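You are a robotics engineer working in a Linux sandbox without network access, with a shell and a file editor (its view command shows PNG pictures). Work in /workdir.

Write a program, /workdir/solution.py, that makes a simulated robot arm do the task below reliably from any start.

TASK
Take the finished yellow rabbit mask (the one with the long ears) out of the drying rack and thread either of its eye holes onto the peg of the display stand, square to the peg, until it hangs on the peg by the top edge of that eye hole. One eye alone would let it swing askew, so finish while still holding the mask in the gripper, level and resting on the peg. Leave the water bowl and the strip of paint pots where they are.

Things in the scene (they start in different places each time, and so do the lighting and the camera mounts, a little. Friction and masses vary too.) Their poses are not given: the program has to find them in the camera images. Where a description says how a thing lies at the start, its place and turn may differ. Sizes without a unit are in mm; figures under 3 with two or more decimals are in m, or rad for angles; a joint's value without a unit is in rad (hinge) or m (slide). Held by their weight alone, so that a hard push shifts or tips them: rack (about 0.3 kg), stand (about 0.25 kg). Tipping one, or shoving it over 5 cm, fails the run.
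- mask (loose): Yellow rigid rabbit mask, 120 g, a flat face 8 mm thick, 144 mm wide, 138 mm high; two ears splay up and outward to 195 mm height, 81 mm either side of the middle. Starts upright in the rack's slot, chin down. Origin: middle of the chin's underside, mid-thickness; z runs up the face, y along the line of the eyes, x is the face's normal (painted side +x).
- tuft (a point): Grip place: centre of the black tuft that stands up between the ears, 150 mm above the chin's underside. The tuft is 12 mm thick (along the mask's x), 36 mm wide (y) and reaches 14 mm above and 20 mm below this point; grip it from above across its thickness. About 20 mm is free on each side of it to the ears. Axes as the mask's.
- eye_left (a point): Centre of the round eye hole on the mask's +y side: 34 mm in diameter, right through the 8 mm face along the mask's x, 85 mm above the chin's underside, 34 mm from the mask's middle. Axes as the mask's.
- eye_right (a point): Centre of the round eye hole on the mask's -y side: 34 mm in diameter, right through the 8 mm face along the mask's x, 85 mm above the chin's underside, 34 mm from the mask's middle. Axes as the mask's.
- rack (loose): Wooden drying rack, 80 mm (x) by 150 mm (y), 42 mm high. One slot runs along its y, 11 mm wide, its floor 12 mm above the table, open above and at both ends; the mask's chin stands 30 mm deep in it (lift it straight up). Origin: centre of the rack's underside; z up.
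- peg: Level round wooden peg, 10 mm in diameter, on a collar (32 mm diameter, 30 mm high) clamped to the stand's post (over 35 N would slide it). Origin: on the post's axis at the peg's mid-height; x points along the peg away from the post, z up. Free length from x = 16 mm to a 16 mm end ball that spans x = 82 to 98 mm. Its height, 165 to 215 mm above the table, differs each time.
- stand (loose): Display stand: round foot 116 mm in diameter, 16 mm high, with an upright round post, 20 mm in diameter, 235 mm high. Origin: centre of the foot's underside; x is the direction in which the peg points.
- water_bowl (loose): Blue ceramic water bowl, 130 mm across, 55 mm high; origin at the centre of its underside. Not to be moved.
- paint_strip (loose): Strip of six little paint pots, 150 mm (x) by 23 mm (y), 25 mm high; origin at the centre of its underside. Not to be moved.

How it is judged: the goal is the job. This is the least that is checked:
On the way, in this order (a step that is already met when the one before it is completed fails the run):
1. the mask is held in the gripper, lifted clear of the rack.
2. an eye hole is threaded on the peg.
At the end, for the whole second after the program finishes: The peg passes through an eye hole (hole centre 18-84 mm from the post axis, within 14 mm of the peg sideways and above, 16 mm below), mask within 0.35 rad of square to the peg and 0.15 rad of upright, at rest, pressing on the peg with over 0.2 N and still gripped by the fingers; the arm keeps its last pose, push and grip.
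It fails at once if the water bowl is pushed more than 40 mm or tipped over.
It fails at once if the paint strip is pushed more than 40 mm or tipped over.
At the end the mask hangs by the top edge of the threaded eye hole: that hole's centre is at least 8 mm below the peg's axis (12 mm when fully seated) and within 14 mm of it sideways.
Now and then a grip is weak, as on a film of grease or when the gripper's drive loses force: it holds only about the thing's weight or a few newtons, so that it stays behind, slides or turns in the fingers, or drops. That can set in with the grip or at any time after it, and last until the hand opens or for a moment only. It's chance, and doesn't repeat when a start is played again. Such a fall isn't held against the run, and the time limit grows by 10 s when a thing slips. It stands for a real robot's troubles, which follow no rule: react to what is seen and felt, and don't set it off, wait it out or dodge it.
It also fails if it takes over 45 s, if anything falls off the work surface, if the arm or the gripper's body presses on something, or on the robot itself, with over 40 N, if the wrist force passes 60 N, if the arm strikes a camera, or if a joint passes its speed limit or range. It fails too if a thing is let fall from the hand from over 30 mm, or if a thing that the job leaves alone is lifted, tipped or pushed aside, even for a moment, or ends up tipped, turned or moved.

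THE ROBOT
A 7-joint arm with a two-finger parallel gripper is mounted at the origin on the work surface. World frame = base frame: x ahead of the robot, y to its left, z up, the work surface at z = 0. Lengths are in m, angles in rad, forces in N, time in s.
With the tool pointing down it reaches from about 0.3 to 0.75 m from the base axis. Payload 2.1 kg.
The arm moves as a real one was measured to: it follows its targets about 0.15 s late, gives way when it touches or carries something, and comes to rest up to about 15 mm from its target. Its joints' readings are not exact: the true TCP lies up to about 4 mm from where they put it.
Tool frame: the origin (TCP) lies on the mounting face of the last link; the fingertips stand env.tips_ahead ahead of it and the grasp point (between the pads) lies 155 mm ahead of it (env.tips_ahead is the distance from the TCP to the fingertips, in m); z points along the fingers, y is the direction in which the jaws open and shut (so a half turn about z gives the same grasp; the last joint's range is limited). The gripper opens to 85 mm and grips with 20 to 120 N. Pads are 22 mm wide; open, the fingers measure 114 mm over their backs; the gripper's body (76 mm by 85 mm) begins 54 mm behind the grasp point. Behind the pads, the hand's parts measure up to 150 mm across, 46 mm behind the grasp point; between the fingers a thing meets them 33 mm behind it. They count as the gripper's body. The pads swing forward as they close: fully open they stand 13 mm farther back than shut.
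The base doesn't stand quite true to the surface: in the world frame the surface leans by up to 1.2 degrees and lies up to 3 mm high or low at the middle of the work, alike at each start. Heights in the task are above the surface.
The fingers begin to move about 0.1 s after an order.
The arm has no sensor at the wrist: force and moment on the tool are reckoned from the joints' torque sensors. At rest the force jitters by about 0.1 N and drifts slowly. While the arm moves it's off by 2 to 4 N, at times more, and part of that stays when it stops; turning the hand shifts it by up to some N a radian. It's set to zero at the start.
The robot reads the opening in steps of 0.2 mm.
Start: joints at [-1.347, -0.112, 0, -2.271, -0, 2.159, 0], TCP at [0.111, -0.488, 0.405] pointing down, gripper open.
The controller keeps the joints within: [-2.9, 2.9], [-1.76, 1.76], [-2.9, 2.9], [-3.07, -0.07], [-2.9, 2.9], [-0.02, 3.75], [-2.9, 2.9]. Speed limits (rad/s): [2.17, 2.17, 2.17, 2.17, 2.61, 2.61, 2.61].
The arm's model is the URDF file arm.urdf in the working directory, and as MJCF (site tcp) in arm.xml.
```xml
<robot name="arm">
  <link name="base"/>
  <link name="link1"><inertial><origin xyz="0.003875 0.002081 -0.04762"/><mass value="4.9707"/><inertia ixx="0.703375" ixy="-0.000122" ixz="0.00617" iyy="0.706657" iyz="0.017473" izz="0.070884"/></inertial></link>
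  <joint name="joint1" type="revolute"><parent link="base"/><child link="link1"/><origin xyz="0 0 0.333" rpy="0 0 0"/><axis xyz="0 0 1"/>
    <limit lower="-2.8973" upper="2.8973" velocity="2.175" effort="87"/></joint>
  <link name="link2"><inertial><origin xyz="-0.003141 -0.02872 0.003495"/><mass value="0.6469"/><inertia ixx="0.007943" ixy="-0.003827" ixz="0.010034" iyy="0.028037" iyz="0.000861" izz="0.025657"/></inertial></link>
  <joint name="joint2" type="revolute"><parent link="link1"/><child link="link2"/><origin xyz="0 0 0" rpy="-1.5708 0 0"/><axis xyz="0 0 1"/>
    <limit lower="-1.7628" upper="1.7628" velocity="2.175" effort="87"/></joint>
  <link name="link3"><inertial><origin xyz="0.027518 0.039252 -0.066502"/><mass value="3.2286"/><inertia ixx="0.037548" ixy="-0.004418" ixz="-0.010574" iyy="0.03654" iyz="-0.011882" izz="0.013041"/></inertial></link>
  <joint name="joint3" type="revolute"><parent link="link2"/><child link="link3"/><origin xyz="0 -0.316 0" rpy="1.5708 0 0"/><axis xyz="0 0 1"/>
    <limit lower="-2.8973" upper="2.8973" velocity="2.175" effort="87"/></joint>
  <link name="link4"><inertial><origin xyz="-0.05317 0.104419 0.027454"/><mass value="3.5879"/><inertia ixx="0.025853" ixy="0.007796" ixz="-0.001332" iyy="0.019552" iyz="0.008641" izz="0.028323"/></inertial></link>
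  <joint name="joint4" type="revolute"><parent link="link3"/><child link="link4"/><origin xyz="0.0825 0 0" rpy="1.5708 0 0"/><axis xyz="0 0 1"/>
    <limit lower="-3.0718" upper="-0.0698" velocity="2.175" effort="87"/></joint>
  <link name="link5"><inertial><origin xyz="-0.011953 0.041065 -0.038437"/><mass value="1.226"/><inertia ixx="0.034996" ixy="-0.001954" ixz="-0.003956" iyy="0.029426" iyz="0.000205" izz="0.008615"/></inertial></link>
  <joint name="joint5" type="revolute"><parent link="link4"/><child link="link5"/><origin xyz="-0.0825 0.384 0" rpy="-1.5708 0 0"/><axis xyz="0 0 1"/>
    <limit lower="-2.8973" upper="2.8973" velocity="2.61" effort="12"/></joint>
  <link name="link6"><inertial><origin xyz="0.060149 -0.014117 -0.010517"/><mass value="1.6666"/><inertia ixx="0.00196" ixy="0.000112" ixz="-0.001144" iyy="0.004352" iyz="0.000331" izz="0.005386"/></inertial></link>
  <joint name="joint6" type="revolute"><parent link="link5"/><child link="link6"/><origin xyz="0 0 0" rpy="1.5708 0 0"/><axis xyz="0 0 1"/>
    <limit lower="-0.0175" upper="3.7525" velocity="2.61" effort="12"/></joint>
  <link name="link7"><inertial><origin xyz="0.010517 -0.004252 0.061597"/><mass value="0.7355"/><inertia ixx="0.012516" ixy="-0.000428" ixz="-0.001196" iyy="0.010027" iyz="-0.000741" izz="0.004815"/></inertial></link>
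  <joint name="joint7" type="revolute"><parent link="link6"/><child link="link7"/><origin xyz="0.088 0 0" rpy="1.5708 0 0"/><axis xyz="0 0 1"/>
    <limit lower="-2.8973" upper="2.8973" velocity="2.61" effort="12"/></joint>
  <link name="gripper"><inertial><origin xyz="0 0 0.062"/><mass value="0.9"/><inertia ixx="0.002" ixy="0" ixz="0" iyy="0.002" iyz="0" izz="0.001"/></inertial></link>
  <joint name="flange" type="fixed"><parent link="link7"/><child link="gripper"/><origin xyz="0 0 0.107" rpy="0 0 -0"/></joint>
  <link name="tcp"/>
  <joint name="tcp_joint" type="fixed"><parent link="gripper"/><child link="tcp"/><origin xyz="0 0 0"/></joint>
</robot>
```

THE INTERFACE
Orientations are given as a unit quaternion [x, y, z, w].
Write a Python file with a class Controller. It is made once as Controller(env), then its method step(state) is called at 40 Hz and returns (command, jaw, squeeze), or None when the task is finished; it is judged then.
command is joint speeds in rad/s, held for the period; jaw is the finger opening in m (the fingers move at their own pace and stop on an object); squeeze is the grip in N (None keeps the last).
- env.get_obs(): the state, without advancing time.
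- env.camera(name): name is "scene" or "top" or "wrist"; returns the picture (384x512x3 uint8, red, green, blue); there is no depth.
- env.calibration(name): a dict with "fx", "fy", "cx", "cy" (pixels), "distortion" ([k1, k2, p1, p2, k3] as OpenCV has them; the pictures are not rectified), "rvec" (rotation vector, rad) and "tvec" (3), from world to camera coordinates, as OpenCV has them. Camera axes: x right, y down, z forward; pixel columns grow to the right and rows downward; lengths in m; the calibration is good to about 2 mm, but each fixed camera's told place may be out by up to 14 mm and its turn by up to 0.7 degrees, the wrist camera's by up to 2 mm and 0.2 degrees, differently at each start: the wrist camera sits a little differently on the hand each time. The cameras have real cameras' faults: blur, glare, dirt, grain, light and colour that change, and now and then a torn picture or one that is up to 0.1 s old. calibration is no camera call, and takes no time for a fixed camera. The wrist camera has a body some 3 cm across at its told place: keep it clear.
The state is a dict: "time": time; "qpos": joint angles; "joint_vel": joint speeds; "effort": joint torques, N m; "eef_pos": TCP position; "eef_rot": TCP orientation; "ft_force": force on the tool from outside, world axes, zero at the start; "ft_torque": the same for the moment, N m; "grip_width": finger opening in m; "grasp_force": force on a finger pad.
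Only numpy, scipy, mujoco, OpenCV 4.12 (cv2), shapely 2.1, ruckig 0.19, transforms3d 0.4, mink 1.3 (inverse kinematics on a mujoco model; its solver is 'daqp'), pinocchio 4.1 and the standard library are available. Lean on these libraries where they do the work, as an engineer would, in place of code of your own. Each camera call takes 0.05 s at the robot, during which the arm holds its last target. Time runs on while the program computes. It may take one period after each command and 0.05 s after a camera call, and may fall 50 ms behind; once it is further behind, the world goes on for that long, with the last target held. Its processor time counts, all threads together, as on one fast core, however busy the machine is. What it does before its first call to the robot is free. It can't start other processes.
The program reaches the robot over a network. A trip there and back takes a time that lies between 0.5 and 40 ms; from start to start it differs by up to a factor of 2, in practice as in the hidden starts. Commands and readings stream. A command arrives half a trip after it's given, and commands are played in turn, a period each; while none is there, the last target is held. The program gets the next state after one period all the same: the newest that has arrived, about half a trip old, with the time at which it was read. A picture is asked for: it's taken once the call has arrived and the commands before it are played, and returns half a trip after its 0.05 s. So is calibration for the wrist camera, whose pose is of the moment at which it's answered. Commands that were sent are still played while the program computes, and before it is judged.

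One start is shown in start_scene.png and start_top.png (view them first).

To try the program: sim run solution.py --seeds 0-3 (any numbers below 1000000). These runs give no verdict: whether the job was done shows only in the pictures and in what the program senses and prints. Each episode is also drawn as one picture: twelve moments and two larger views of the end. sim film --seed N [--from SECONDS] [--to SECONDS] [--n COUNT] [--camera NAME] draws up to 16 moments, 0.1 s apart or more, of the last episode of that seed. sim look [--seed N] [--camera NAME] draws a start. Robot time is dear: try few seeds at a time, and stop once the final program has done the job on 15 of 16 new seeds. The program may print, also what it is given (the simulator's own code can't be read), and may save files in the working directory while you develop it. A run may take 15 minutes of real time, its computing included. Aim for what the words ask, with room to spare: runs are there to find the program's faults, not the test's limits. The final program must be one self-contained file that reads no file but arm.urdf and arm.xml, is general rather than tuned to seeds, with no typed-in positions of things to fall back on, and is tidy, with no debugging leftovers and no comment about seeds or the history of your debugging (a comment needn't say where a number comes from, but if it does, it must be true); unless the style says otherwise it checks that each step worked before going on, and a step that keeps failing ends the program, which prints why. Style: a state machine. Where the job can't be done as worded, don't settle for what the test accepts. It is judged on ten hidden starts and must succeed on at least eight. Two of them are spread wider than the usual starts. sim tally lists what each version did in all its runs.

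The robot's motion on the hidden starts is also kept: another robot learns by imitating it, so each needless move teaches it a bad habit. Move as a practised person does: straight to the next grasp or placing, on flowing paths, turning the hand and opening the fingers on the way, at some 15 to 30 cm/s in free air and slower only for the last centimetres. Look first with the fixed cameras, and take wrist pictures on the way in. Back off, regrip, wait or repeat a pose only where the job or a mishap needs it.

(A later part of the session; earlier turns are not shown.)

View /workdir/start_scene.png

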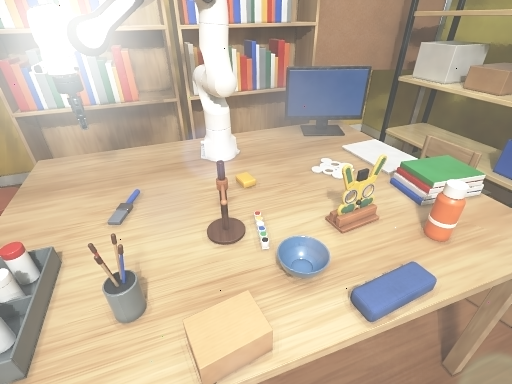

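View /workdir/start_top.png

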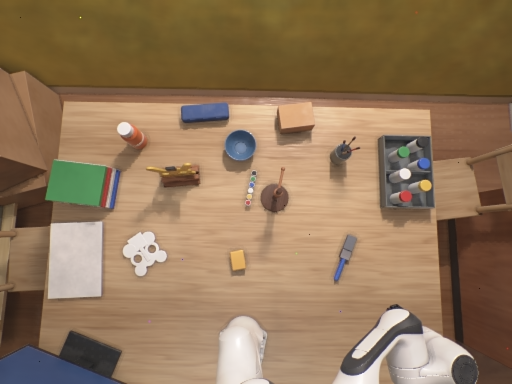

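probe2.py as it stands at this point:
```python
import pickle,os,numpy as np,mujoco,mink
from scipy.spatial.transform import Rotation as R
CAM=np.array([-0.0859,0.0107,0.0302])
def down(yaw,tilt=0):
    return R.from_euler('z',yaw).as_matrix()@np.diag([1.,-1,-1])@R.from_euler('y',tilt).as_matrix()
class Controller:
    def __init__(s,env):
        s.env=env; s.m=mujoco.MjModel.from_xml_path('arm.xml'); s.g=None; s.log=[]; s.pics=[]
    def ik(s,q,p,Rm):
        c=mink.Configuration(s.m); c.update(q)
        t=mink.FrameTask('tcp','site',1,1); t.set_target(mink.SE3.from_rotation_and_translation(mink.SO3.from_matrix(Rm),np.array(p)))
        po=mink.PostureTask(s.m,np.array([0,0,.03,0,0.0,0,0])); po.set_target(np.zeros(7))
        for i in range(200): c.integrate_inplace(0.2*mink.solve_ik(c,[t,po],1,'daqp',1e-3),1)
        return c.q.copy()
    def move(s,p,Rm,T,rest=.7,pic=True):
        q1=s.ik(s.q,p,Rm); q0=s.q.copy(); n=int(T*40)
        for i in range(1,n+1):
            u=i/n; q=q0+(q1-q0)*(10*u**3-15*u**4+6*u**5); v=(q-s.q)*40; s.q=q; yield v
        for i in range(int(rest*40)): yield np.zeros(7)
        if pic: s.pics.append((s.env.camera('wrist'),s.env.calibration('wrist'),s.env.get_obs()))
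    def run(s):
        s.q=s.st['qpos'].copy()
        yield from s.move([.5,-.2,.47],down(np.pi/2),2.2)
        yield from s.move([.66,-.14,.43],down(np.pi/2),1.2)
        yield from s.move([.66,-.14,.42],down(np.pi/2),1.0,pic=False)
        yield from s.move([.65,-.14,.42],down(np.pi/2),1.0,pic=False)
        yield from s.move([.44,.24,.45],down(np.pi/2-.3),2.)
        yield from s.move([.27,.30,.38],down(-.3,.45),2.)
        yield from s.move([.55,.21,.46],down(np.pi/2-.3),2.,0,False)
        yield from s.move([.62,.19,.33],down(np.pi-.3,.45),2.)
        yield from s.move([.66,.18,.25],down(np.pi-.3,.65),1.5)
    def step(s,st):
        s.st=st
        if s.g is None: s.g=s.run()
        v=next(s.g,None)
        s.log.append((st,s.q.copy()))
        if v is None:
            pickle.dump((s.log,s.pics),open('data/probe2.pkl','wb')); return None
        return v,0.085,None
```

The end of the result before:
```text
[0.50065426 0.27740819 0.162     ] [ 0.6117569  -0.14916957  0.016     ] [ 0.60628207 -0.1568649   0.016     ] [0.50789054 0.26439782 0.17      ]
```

```bash
cd /workdir; sed -i 's/\[.27,.30,.38\]/[.35,.32,.38]/; s/\[.44,.24,.45\]/[.505,.27,.43]/; s/\[.62,.19,.33\]/[.65,.225,.33]/; s/\[.66,.18,.25\]/[.69,.21,.25]/' probe2.py; sim run probe2.py --seeds 2; cat > an2.py <<'E'
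import pickle,cv2,numpy as np,mujoco
from scipy.spatial.transform import Rotation as R
np.set_printoptions(precision=4,suppress=True,linewidth=200)
log,pics=pickle.load(open('data/probe2.pkl','rb'))
ims=[p[0][:,:,::-1] for p in pics]
cv2.imwrite('pics/z.png',cv2.resize(np.vstack([np.hstack(ims[i:i+3]) for i in (0,3)]),None,fx=1.3,fy=1.3))
for im,c,st in pics:
    Rc=R.from_rotvec(c['rvec']).as_matrix();p=-Rc.T@c['tvec'];Rt=R.from_quat(st['eef_rot']).as_matrix()
    print(Rt.T@(p-st['eef_pos']),R.from_matrix(Rt.T@Rc.T).as_rotvec())
m=mujoco.MjModel.from_xml_path('arm.xml');d=mujoco.MjData(m)
def fk(q): d.qpos[:]=q;mujoco.mj_kinematics(m,d);return d.site_xpos[0].copy()
for st,q in log[::8]:
    print('%.2f'%st['time'],(st['qpos']-q),(st['eef_pos']-fk(q))*1000,st['ft_force'].round(2),np.abs(fk(st['qpos'])-st['eef_pos']).max().round(5))
E
python an2.py; python -c "import matplotlib"
```

View /workdir/pics/z.png

```text
seed 2: ran (22.52 s, 0.1 s of it while the program computed)
  peaks (forces smoothed over 0.04 s; joint_speed as a share of its limit): {'wrist_N': 1.32, 'joint_speed': 0.84}
seed 2 drawn, picture: /workdir/pics/film_25_2.png
1 run
[-0.0859  0.0107  0.0302] [-0.2604  0.261  -1.5562]
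[-0.0859  0.0107  0.0302] [-0.2604  0.261  -1.5562]
[-0.0859  0.0107  0.0302] [-0.2604  0.261  -1.5562]
[-0.0859  0.0107  0.0302] [-0.2604  0.261  -1.5562]
[-0.0859  0.0107  0.0302] [-0.2604  0.261  -1.5562]
[-0.0859  0.0107  0.0302] [-0.2604  0.261  -1.5562]
0.00 [-0. -0. -0. -0.  0.  0.  0.] [-0.0097 -0.0016 -0.0009] [0. 0. 0.] 0.0
0.19 [-0.0088 -0.0005 -0.     -0.0022 -0.      0.0017  0.0178] [-4.3958 -0.6036 -0.587 ] [ 0.24 -0.11 -0.07] 0.0
0.39 [-0.0465 -0.0029  0.0003 -0.0126  0.      0.0096  0.0968] [-23.0194  -3.5057  -3.4055] [-0.81 -0.16  0.39] 0.0
0.59 [-0.0932 -0.0079  0.0048 -0.0322  0.      0.026   0.2077] [-44.075   -8.407   -8.3948] [-0.52 -0.28  0.29] 0.0
0.79 [-0.1353 -0.0153  0.0112 -0.0498  0.      0.0501  0.318 ] [-60.5666 -19.0101 -10.601 ] [-0.59 -1.32 -0.6 ] 0.0
0.99 [-0.1639 -0.0233  0.0167 -0.0654  0.      0.0718  0.3998] [-68.5928 -32.8332 -11.8518] [-0.07 -1.22  0.36] 0.0
1.19 [-0.1724 -0.026   0.021  -0.0697  0.      0.0756  0.4357] [-64.897  -45.222  -12.2218] [-0.49 -0.32  1.19] 0.0
1.39 [-0.1598 -0.025   0.0238 -0.0667  0.      0.0726  0.418 ] [-51.753  -49.8765 -11.6193] [ 0.46  1.6  -0.24] 0.0
1.59 [-0.1286 -0.0237  0.0245 -0.0595  0.      0.0649  0.3503] [-35.1453 -43.0382  -9.6651] [-0.97  0.96  0.23] 0.0
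1.79 [-0.087  -0.0222  0.0245 -0.0498  0.      0.0547  0.2474] [-20.2905 -27.0578  -6.8338] [-2.33  1.49 -1.02] 0.0
1.99 [-0.047  -0.0199  0.0244 -0.0395  0.      0.0446  0.1357] [-9.483  -8.9313 -4.0726] [-1.23  2.44 -0.24] 0.0
2.19 [-0.0211 -0.0175  0.0217 -0.0321  0.      0.0378  0.0525] [-3.8123  2.0597 -2.4577] [-2.49  0.61  0.42] 0.0
2.39 [-0.0171 -0.0161  0.0177 -0.0302  0.      0.0362  0.0228] [-3.4902  1.8691 -2.4676] [-2.91  0.52  0.44] 0.0
2.59 [-0.017  -0.0157  0.0167 -0.03    0.      0.036   0.0178] [-3.5856  1.4162 -2.5806] [-2.92  0.72  0.05] 0.0
2.79 [-0.0166 -0.0157  0.0167 -0.0299  0.      0.0359  0.0175] [-3.5087  1.587  -2.5389] [-2.74  0.69  0.17] 0.0
3.14 [-0.0183 -0.02    0.0167 -0.0347  0.      0.0364  0.0157] [-5.1595  1.2885 -2.45  ] [-2.88  0.45  0.17] 0.0
3.34 [-0.0369 -0.0706  0.0167 -0.0905  0.      0.0425 -0.0043] [-24.0999  -2.3605  -0.5934] [-2.84  0.18  0.48] 0.0
3.54 [-0.062  -0.1527  0.0167 -0.1797  0.      0.0559 -0.0485] [-52.4431  -8.9223   6.7576] [-3.34 -0.75  0.88] 0.0
3.74 [-0.0687 -0.1895  0.0167 -0.225   0.      0.0719 -0.0735] [-61.8754 -14.8123  14.5813] [-3.65  0.42  0.97] 0.0
3.94 [-0.052  -0.1495  0.0167 -0.1924  0.      0.0805 -0.0604] [-45.1279 -12.9532  11.8398] [-1.85  1.33  0.7 ] 0.0
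4.14 [-0.0254 -0.0671  0.0167 -0.1056  0.      0.0676 -0.0344] [-18.3331  -3.0857   0.374 ] [-0.91  0.25  0.53] 0.0
4.34 [-0.0136 -0.0166  0.0167 -0.0429  0.      0.048  -0.0214] [-3.4165  1.4175 -4.9971] [-0.59  1.13  0.71] 0.0
4.54 [-0.0136 -0.013   0.0141 -0.0304  0.      0.0365 -0.0214] [-2.5278 -0.355  -2.4692] [-0.75  1.09  1.93] 0.0
4.74 [-0.0136 -0.013   0.0141 -0.0297  0.      0.0348 -0.0214] [-2.5916 -0.3632 -2.2969] [-0.76  1.44  1.63] 0.0
4.94 [-0.0136 -0.013   0.0141 -0.0297  0.      0.0347 -0.0214] [-2.6037 -0.3605 -2.305 ] [-0.49  1.44  1.98] 0.0
5.30 [-0.0136 -0.0134  0.0141 -0.0283  0.      0.0329 -0.0214] [-2.6108 -0.3552 -1.5185] [-0.58  1.58  1.78] 0.0
5.50 [-0.0136 -0.0149  0.0141 -0.0233  0.      0.0263 -0.0214] [-2.6288 -0.352   1.2546] [-0.65  1.48  1.98] 0.0
5.70 [-0.0136 -0.0138  0.0141 -0.0169  0.      0.0179 -0.0214] [-2.3503 -0.4149  2.8661] [-0.59  1.37  2.55] 0.0
5.90 [-0.0136 -0.0093  0.0141 -0.0127  0.      0.0125 -0.0214] [-1.8239 -0.536   1.3259] [-1.49  1.49  2.54] 0.0
6.10 [-0.0136 -0.0062  0.0141 -0.012   0.      0.0116 -0.0214] [-1.5396 -0.6016 -0.479 ] [-1.29  1.71  2.22] 0.0
6.30 [-0.0136 -0.0059  0.0141 -0.012   0.      0.0116 -0.0214] [-1.5136 -0.6046 -0.6795] [-1.1   1.49  2.24] 0.0
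6.50 [-0.0136 -0.0059  0.0141 -0.012   0.      0.0116 -0.0214] [-1.5136 -0.6048 -0.6793] [-1.41  1.37  2.18] 0.0
6.70 [-0.0136 -0.0059  0.0141 -0.012   0.      0.0116 -0.0214] [-1.5138 -0.6055 -0.6812] [-1.18  1.4   2.34] 0.0
6.90 [-0.0136 -0.0054  0.0141 -0.0112  0.      0.0113 -0.0213] [-1.3557 -0.6048 -0.6811] [-1.25  1.53  2.24] 0.0
7.10 [-0.013   0.0006  0.0141 -0.0022  0.      0.0083 -0.0208] [ 0.4388 -0.5956 -0.7003] [-1.41  1.48  2.25] 0.0
7.30 [-0.0119  0.0121  0.014   0.0151  0.      0.0025 -0.0197] [ 3.9129 -0.6062 -0.7143] [-1.25  1.53  2.28] 0.0
7.50 [-0.0109  0.0227  0.0132  0.029   0.     -0.0029 -0.0187] [ 6.6909 -1.0444 -1.6775] [-1.64  1.71  2.11] 0.0
7.70 [-0.0105  0.0264  0.0122  0.0309  0.     -0.005  -0.0183] [ 7.0533 -1.4155 -3.4362] [-1.61  1.42  1.31] 0.0
7.90 [-0.0105  0.0224  0.0119  0.0258  0.     -0.005  -0.0183] [ 5.8046 -1.3188 -3.1543] [-2.04  1.31  0.96] 0.0
8.10 [-0.0105  0.0203  0.0119  0.0236  0.     -0.005  -0.0183] [ 5.249  -1.1958 -2.8064] [-1.66  1.06  1.53] 0.0
8.30 [-0.0105  0.0203  0.0119  0.0232  0.     -0.005  -0.0183] [ 5.185  -1.179  -2.9738] [-1.77  1.29  1.4 ] 0.0
8.50 [-0.0105  0.0203  0.0119  0.0232  0.     -0.005  -0.0183] [ 5.1842 -1.1889 -2.9717] [-1.66  1.27  1.19] 0.0
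8.70 [-0.0189  0.0238  0.0119  0.0277  0.     -0.0061 -0.0302] [ 5.0131 -6.8467 -3.2302] [-1.7   1.09  1.33] 0.0
8.90 [-0.0528  0.0388  0.0119  0.0471  0.     -0.011  -0.08  ] [  5.218  -29.5991  -4.3983] [-1.09 -0.03  0.81] 0.0
9.10 [-0.09    0.0605  0.0121  0.0761  0.     -0.0209 -0.1388] [ 10.2221 -53.8525  -5.6524] [-1.81  0.59  0.7 ] 0.0
9.30 [-0.1191  0.0801  0.0149  0.1038  0.     -0.0349 -0.1861] [ 20.9037 -68.9101  -5.7934] [-2.18 -0.83 -0.55] 0.0
9.50 [-0.1349  0.0918  0.0189  0.1222  0.     -0.0511 -0.2115] [ 33.373  -71.37    -4.8953] [-1.99 -0.27  0.03] 0.0
9.70 [-0.1314  0.0925  0.0217  0.1255  0.     -0.0626 -0.2078] [ 41.3801 -60.5606  -3.425 ] [-1.98  1.52  0.27] 0.0
9.90 [-0.1095  0.0813  0.0224  0.11    0.     -0.0596 -0.1761] [ 40.0557 -41.798   -2.4055] [-2.09  0.96 -2.31] 0.0
10.10 [-0.0761  0.0609  0.0224  0.0824  0.     -0.0514 -0.1245] [ 29.1059 -21.8315  -1.6779] [-1.63  1.59 -1.42] 0.0
10.30 [-0.0419  0.0378  0.0224  0.0518  0.     -0.0413 -0.068 ] [14.2563 -5.6929 -1.309 ] [-2.06  1.31 -0.96] 0.0
10.50 [-0.0199  0.0216  0.0209  0.03    0.     -0.0328 -0.0297] [ 4.1285  2.6149 -1.3034] [-2.67  0.79 -1.14] 0.0
10.70 [-0.017   0.0182  0.0171  0.0246  0.     -0.0292 -0.0236] [ 3.4146  1.6654 -1.5281] [-1.33  0.75 -0.83] 0.0
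10.90 [-0.0169  0.0182  0.0159  0.0243  0.     -0.0286 -0.0234] [ 3.7135  1.13   -1.5907] [-1.52  0.53 -0.82] 0.0
11.10 [-0.0167  0.0182  0.0159  0.0243  0.     -0.0286 -0.0232] [ 3.6755  1.2091 -1.586 ] [-1.54  0.48 -0.91] 0.0
11.40 [-0.0173  0.0187  0.0159  0.0254  0.0014 -0.0294 -0.0282] [ 3.9637  1.0782 -1.487 ] [-1.4  0.4 -0.9] 0.0
11.60 [-0.0248  0.0266  0.0159  0.0396  0.02   -0.0401 -0.0928] [ 7.8671 -0.5809 -0.2554] [-1.66  0.46 -0.91] 0.0
11.80 [-0.0398  0.0446  0.0159  0.0699  0.0686 -0.062  -0.2261] [16.0412 -2.9874  1.5984] [-0.33  0.56  0.54] 0.0
12.00 [-0.0531  0.064   0.0159  0.1024  0.1096 -0.0862 -0.3666] [25.0256 -4.7423  3.5598] [0.12 0.38 0.69] 0.0
12.20 [-0.0599  0.078   0.0159  0.1252  0.1353 -0.1036 -0.4683] [31.9476 -4.6502  5.1194] [-0.66  1.11 -0.74] 0.0
12.40 [-0.0597  0.083   0.0159  0.132   0.1431 -0.1093 -0.505 ] [35.2541 -3.1629  5.8844] [-0.32  1.14  0.15] 0.0
12.60 [-0.0524  0.0778  0.0159  0.1209  0.1316 -0.1021 -0.4672] [33.4395 -0.6664  5.4479] [-1.06  0.52 -1.43] 0.0
12.80 [-0.0399  0.0636  0.0159  0.0949  0.1038 -0.0839 -0.365 ] [26.376   1.6994  3.6485] [-1.12  1.   -0.56] 0.0
13.00 [-0.0259  0.0442  0.0159  0.0615  0.0678 -0.0598 -0.2269] [16.0559  2.9927  0.9956] [-0.55  0.71 -0.07] 0.0
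13.20 [-0.0148  0.0256  0.0159  0.0317  0.0357 -0.0377 -0.099 ] [ 6.5302  3.1416 -1.2588] [-1.37  0.46 -0.1 ] 0.0
13.40 [-0.0119  0.0162  0.0159  0.0185  0.0221 -0.027  -0.0387] [ 2.7493  2.5175 -1.7401] [-0.75 -0.15  0.7 ] 0.0
13.60 [-0.0119  0.0154  0.0159  0.0179  0.0215 -0.026  -0.03  ] [ 2.6091  2.4911 -1.5271] [-0.99  0.05  0.58] 0.0
13.80 [-0.0119  0.0154  0.0159  0.0179  0.0215 -0.0259 -0.0289] [ 2.6082  2.4963 -1.5249] [-0.76  0.15  0.32] 0.0
14.00 [-0.0119  0.0154  0.0159  0.0179  0.0215 -0.0259 -0.0288] [ 2.6029  2.4986 -1.5267] [-0.64  0.05  0.26] 0.0
14.31 [-0.0073  0.012   0.0159  0.0108  0.0143 -0.0205 -0.0003] [-0.3505  3.2451 -2.6271] [-0.52  0.14  0.26] 0.0
14.51 [ 0.0141 -0.0037  0.0134 -0.0222 -0.0196  0.0047  0.1323] [-13.2554   6.1357  -7.7316] [-0.76  0.47  0.2 ] 0.0
14.71 [ 0.0471 -0.0352  0.0009 -0.0778 -0.0847  0.0553  0.3103] [-30.5815   8.89   -12.9549] [-0.76  0.95 -1.57] 0.0
14.91 [ 0.0626 -0.0713 -0.0067 -0.1276 -0.1245  0.109   0.4405] [-41.1005  10.1327 -12.2797] [-1.02  1.38 -0.63] 0.0
15.11 [ 0.0723 -0.0852 -0.0089 -0.151  -0.1414  0.1307  0.5156] [-44.1039  13.7958 -12.6069] [-2.73  2.3  -0.45] 0.0
15.31 [ 0.0719 -0.083  -0.01   -0.1519 -0.1397  0.1358  0.5175] [-39.5409  15.6341 -12.496 ] [-0.13  2.75 -1.  ] 0.0
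15.51 [ 0.0612 -0.0727 -0.0102 -0.1348 -0.1191  0.1244  0.4435] [-30.834   13.3522 -10.6343] [-1.59  3.13  1.22] 0.0
15.71 [ 0.0438 -0.0559 -0.0102 -0.1037 -0.0852  0.0997  0.313 ] [-20.6527   8.1858  -7.6056] [-1.54  0.51 -0.14] 0.0
15.91 [ 0.0251 -0.0361 -0.0102 -0.0668 -0.0477  0.07    0.1644] [-10.9403   2.3059  -4.2953] [-2.27  2.77  0.37] 0.0
16.11 [ 0.0134 -0.0208 -0.0102 -0.0391 -0.0216  0.0474  0.0563] [-4.6143 -1.0136 -2.1228] [-3.06  1.85  1.5 ] 0.0
16.31 [ 0.0133 -0.0228 -0.0102 -0.0385 -0.0188  0.0453  0.0471] [-4.9898 -1.0002 -0.8288] [-2.13  1.59  1.01] 0.0
16.51 [ 0.0172 -0.0507 -0.0102 -0.0662 -0.0299  0.0625  0.1204] [-11.6453  -1.9091   4.1143] [-1.74  1.41  0.85] 0.0
16.71 [ 0.0224 -0.0904 -0.0102 -0.1077 -0.045   0.0895  0.2268] [-20.6496  -3.2004  11.2047] [-2.25  1.04  0.51] 0.0
16.91 [ 0.0249 -0.1239 -0.0102 -0.1457 -0.057   0.116   0.3216] [-26.7903  -5.011   17.6811] [-2.75 -0.42  1.08] 0.0
17.11 [ 0.0264 -0.1422 -0.0102 -0.169  -0.0631  0.1329  0.3773] [-28.5064  -5.497   22.1019] [-2.53  0.76  0.21] 0.0
17.31 [ 0.0261 -0.1418 -0.0102 -0.1729 -0.0622  0.1358  0.3789] [-25.9226  -4.9524  22.7597] [-2.93  0.48 -0.23] 0.0
17.51 [ 0.0238 -0.1229 -0.0102 -0.1566 -0.0543  0.1239  0.3255] [-20.5013  -3.8836  18.8158] [-1.48 -0.52 -1.07] 0.0
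17.71 [ 0.0201 -0.0904 -0.0102 -0.1237 -0.0415  0.1002  0.2309] [-14.1463  -2.6477  11.3314] [-1.71 -1.12  0.25] 0.0
17.91 [ 0.0161 -0.0534 -0.0102 -0.0831 -0.0272  0.0714  0.123 ] [-8.3247 -1.4965  3.0551] [-2.62 -0.91  0.17] 0.0
18.11 [ 0.0134 -0.0262 -0.0102 -0.0501 -0.0172  0.048   0.0436] [-4.344  -0.5099 -2.0842] [-2.05 -1.01  0.79] 0.0
18.31 [ 0.0131 -0.0197 -0.0102 -0.0385 -0.0151  0.0388  0.021 ] [-3.2236  0.0759 -1.8673] [-1.77 -0.3   1.56] 0.0
18.51 [ 0.0132 -0.0197 -0.0102 -0.0369 -0.0151  0.0369  0.0179] [-3.1551  0.1481 -1.2767] [-1.97 -0.22  1.27] 0.0
18.71 [ 0.0131 -0.0197 -0.0102 -0.0369 -0.0151  0.0368  0.0175] [-3.1705  0.1423 -1.2843] [-1.92 -0.08  1.5 ] 0.0
19.01 [ 0.0134 -0.0215 -0.0102 -0.039  -0.0155  0.0381  0.0175] [-3.4657  0.1858 -0.9157] [-2.06 -0.17  1.5 ] 0.0
19.21 [ 0.0171 -0.0443 -0.0102 -0.066  -0.0206  0.0537  0.0189] [-7.2038  0.7648  3.7087] [-2.09  0.14  1.72] 0.0
19.41 [ 0.0233 -0.0881 -0.0102 -0.1194 -0.0295  0.0839  0.021 ] [-13.8063   1.7251  12.2983] [-2.   -0.34  1.41] 0.0
19.61 [ 0.027  -0.1244 -0.0102 -0.1681 -0.0361  0.1122  0.0207] [-17.54     2.2574  18.5359] [-3.13 -0.15  1.57] 0.0
19.81 [ 0.0269 -0.1344 -0.0102 -0.1867 -0.0371  0.123   0.0186] [-16.2272   2.6477  19.0595] [-1.92 -0.51  0.42] 0.0
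20.01 [ 0.0229 -0.115  -0.0102 -0.1679 -0.0322  0.1108  0.0154] [-11.8078   2.2786  13.7159] [-1.48 -0.6  -1.12] 0.0
20.21 [ 0.0168 -0.0753 -0.0102 -0.1203 -0.0235  0.0816  0.0126] [-7.0228  0.9905  4.9653] [-2.75 -0.99 -1.28] 0.0
20.41 [ 0.012  -0.0377 -0.0102 -0.0703 -0.016   0.0523  0.0116] [-3.4904  0.0748 -1.6937] [-2.39 -1.25 -1.5 ] 0.0
20.61 [ 0.0114 -0.0251 -0.0101 -0.0482 -0.0143  0.0396  0.0116] [-2.053   0.5065 -1.8797] [-2.28 -1.11 -1.08] 0.0
20.81 [ 0.0114 -0.0245 -0.0101 -0.0446 -0.0143  0.0368  0.0116] [-1.8153  0.6431 -0.8556] [-2.46 -1.31 -1.16] 0.0
21.01 [ 0.0114 -0.0241 -0.0101 -0.0445 -0.0143  0.0368  0.0115] [-1.8439  0.637  -1.1088] [-2.31 -1.07 -1.19] 0.0
Traceback (most recent call last):
  File "<string>", line 1, in <module>
    import matplotlib
ModuleNotFoundError: No module named 'matplotlib'
```

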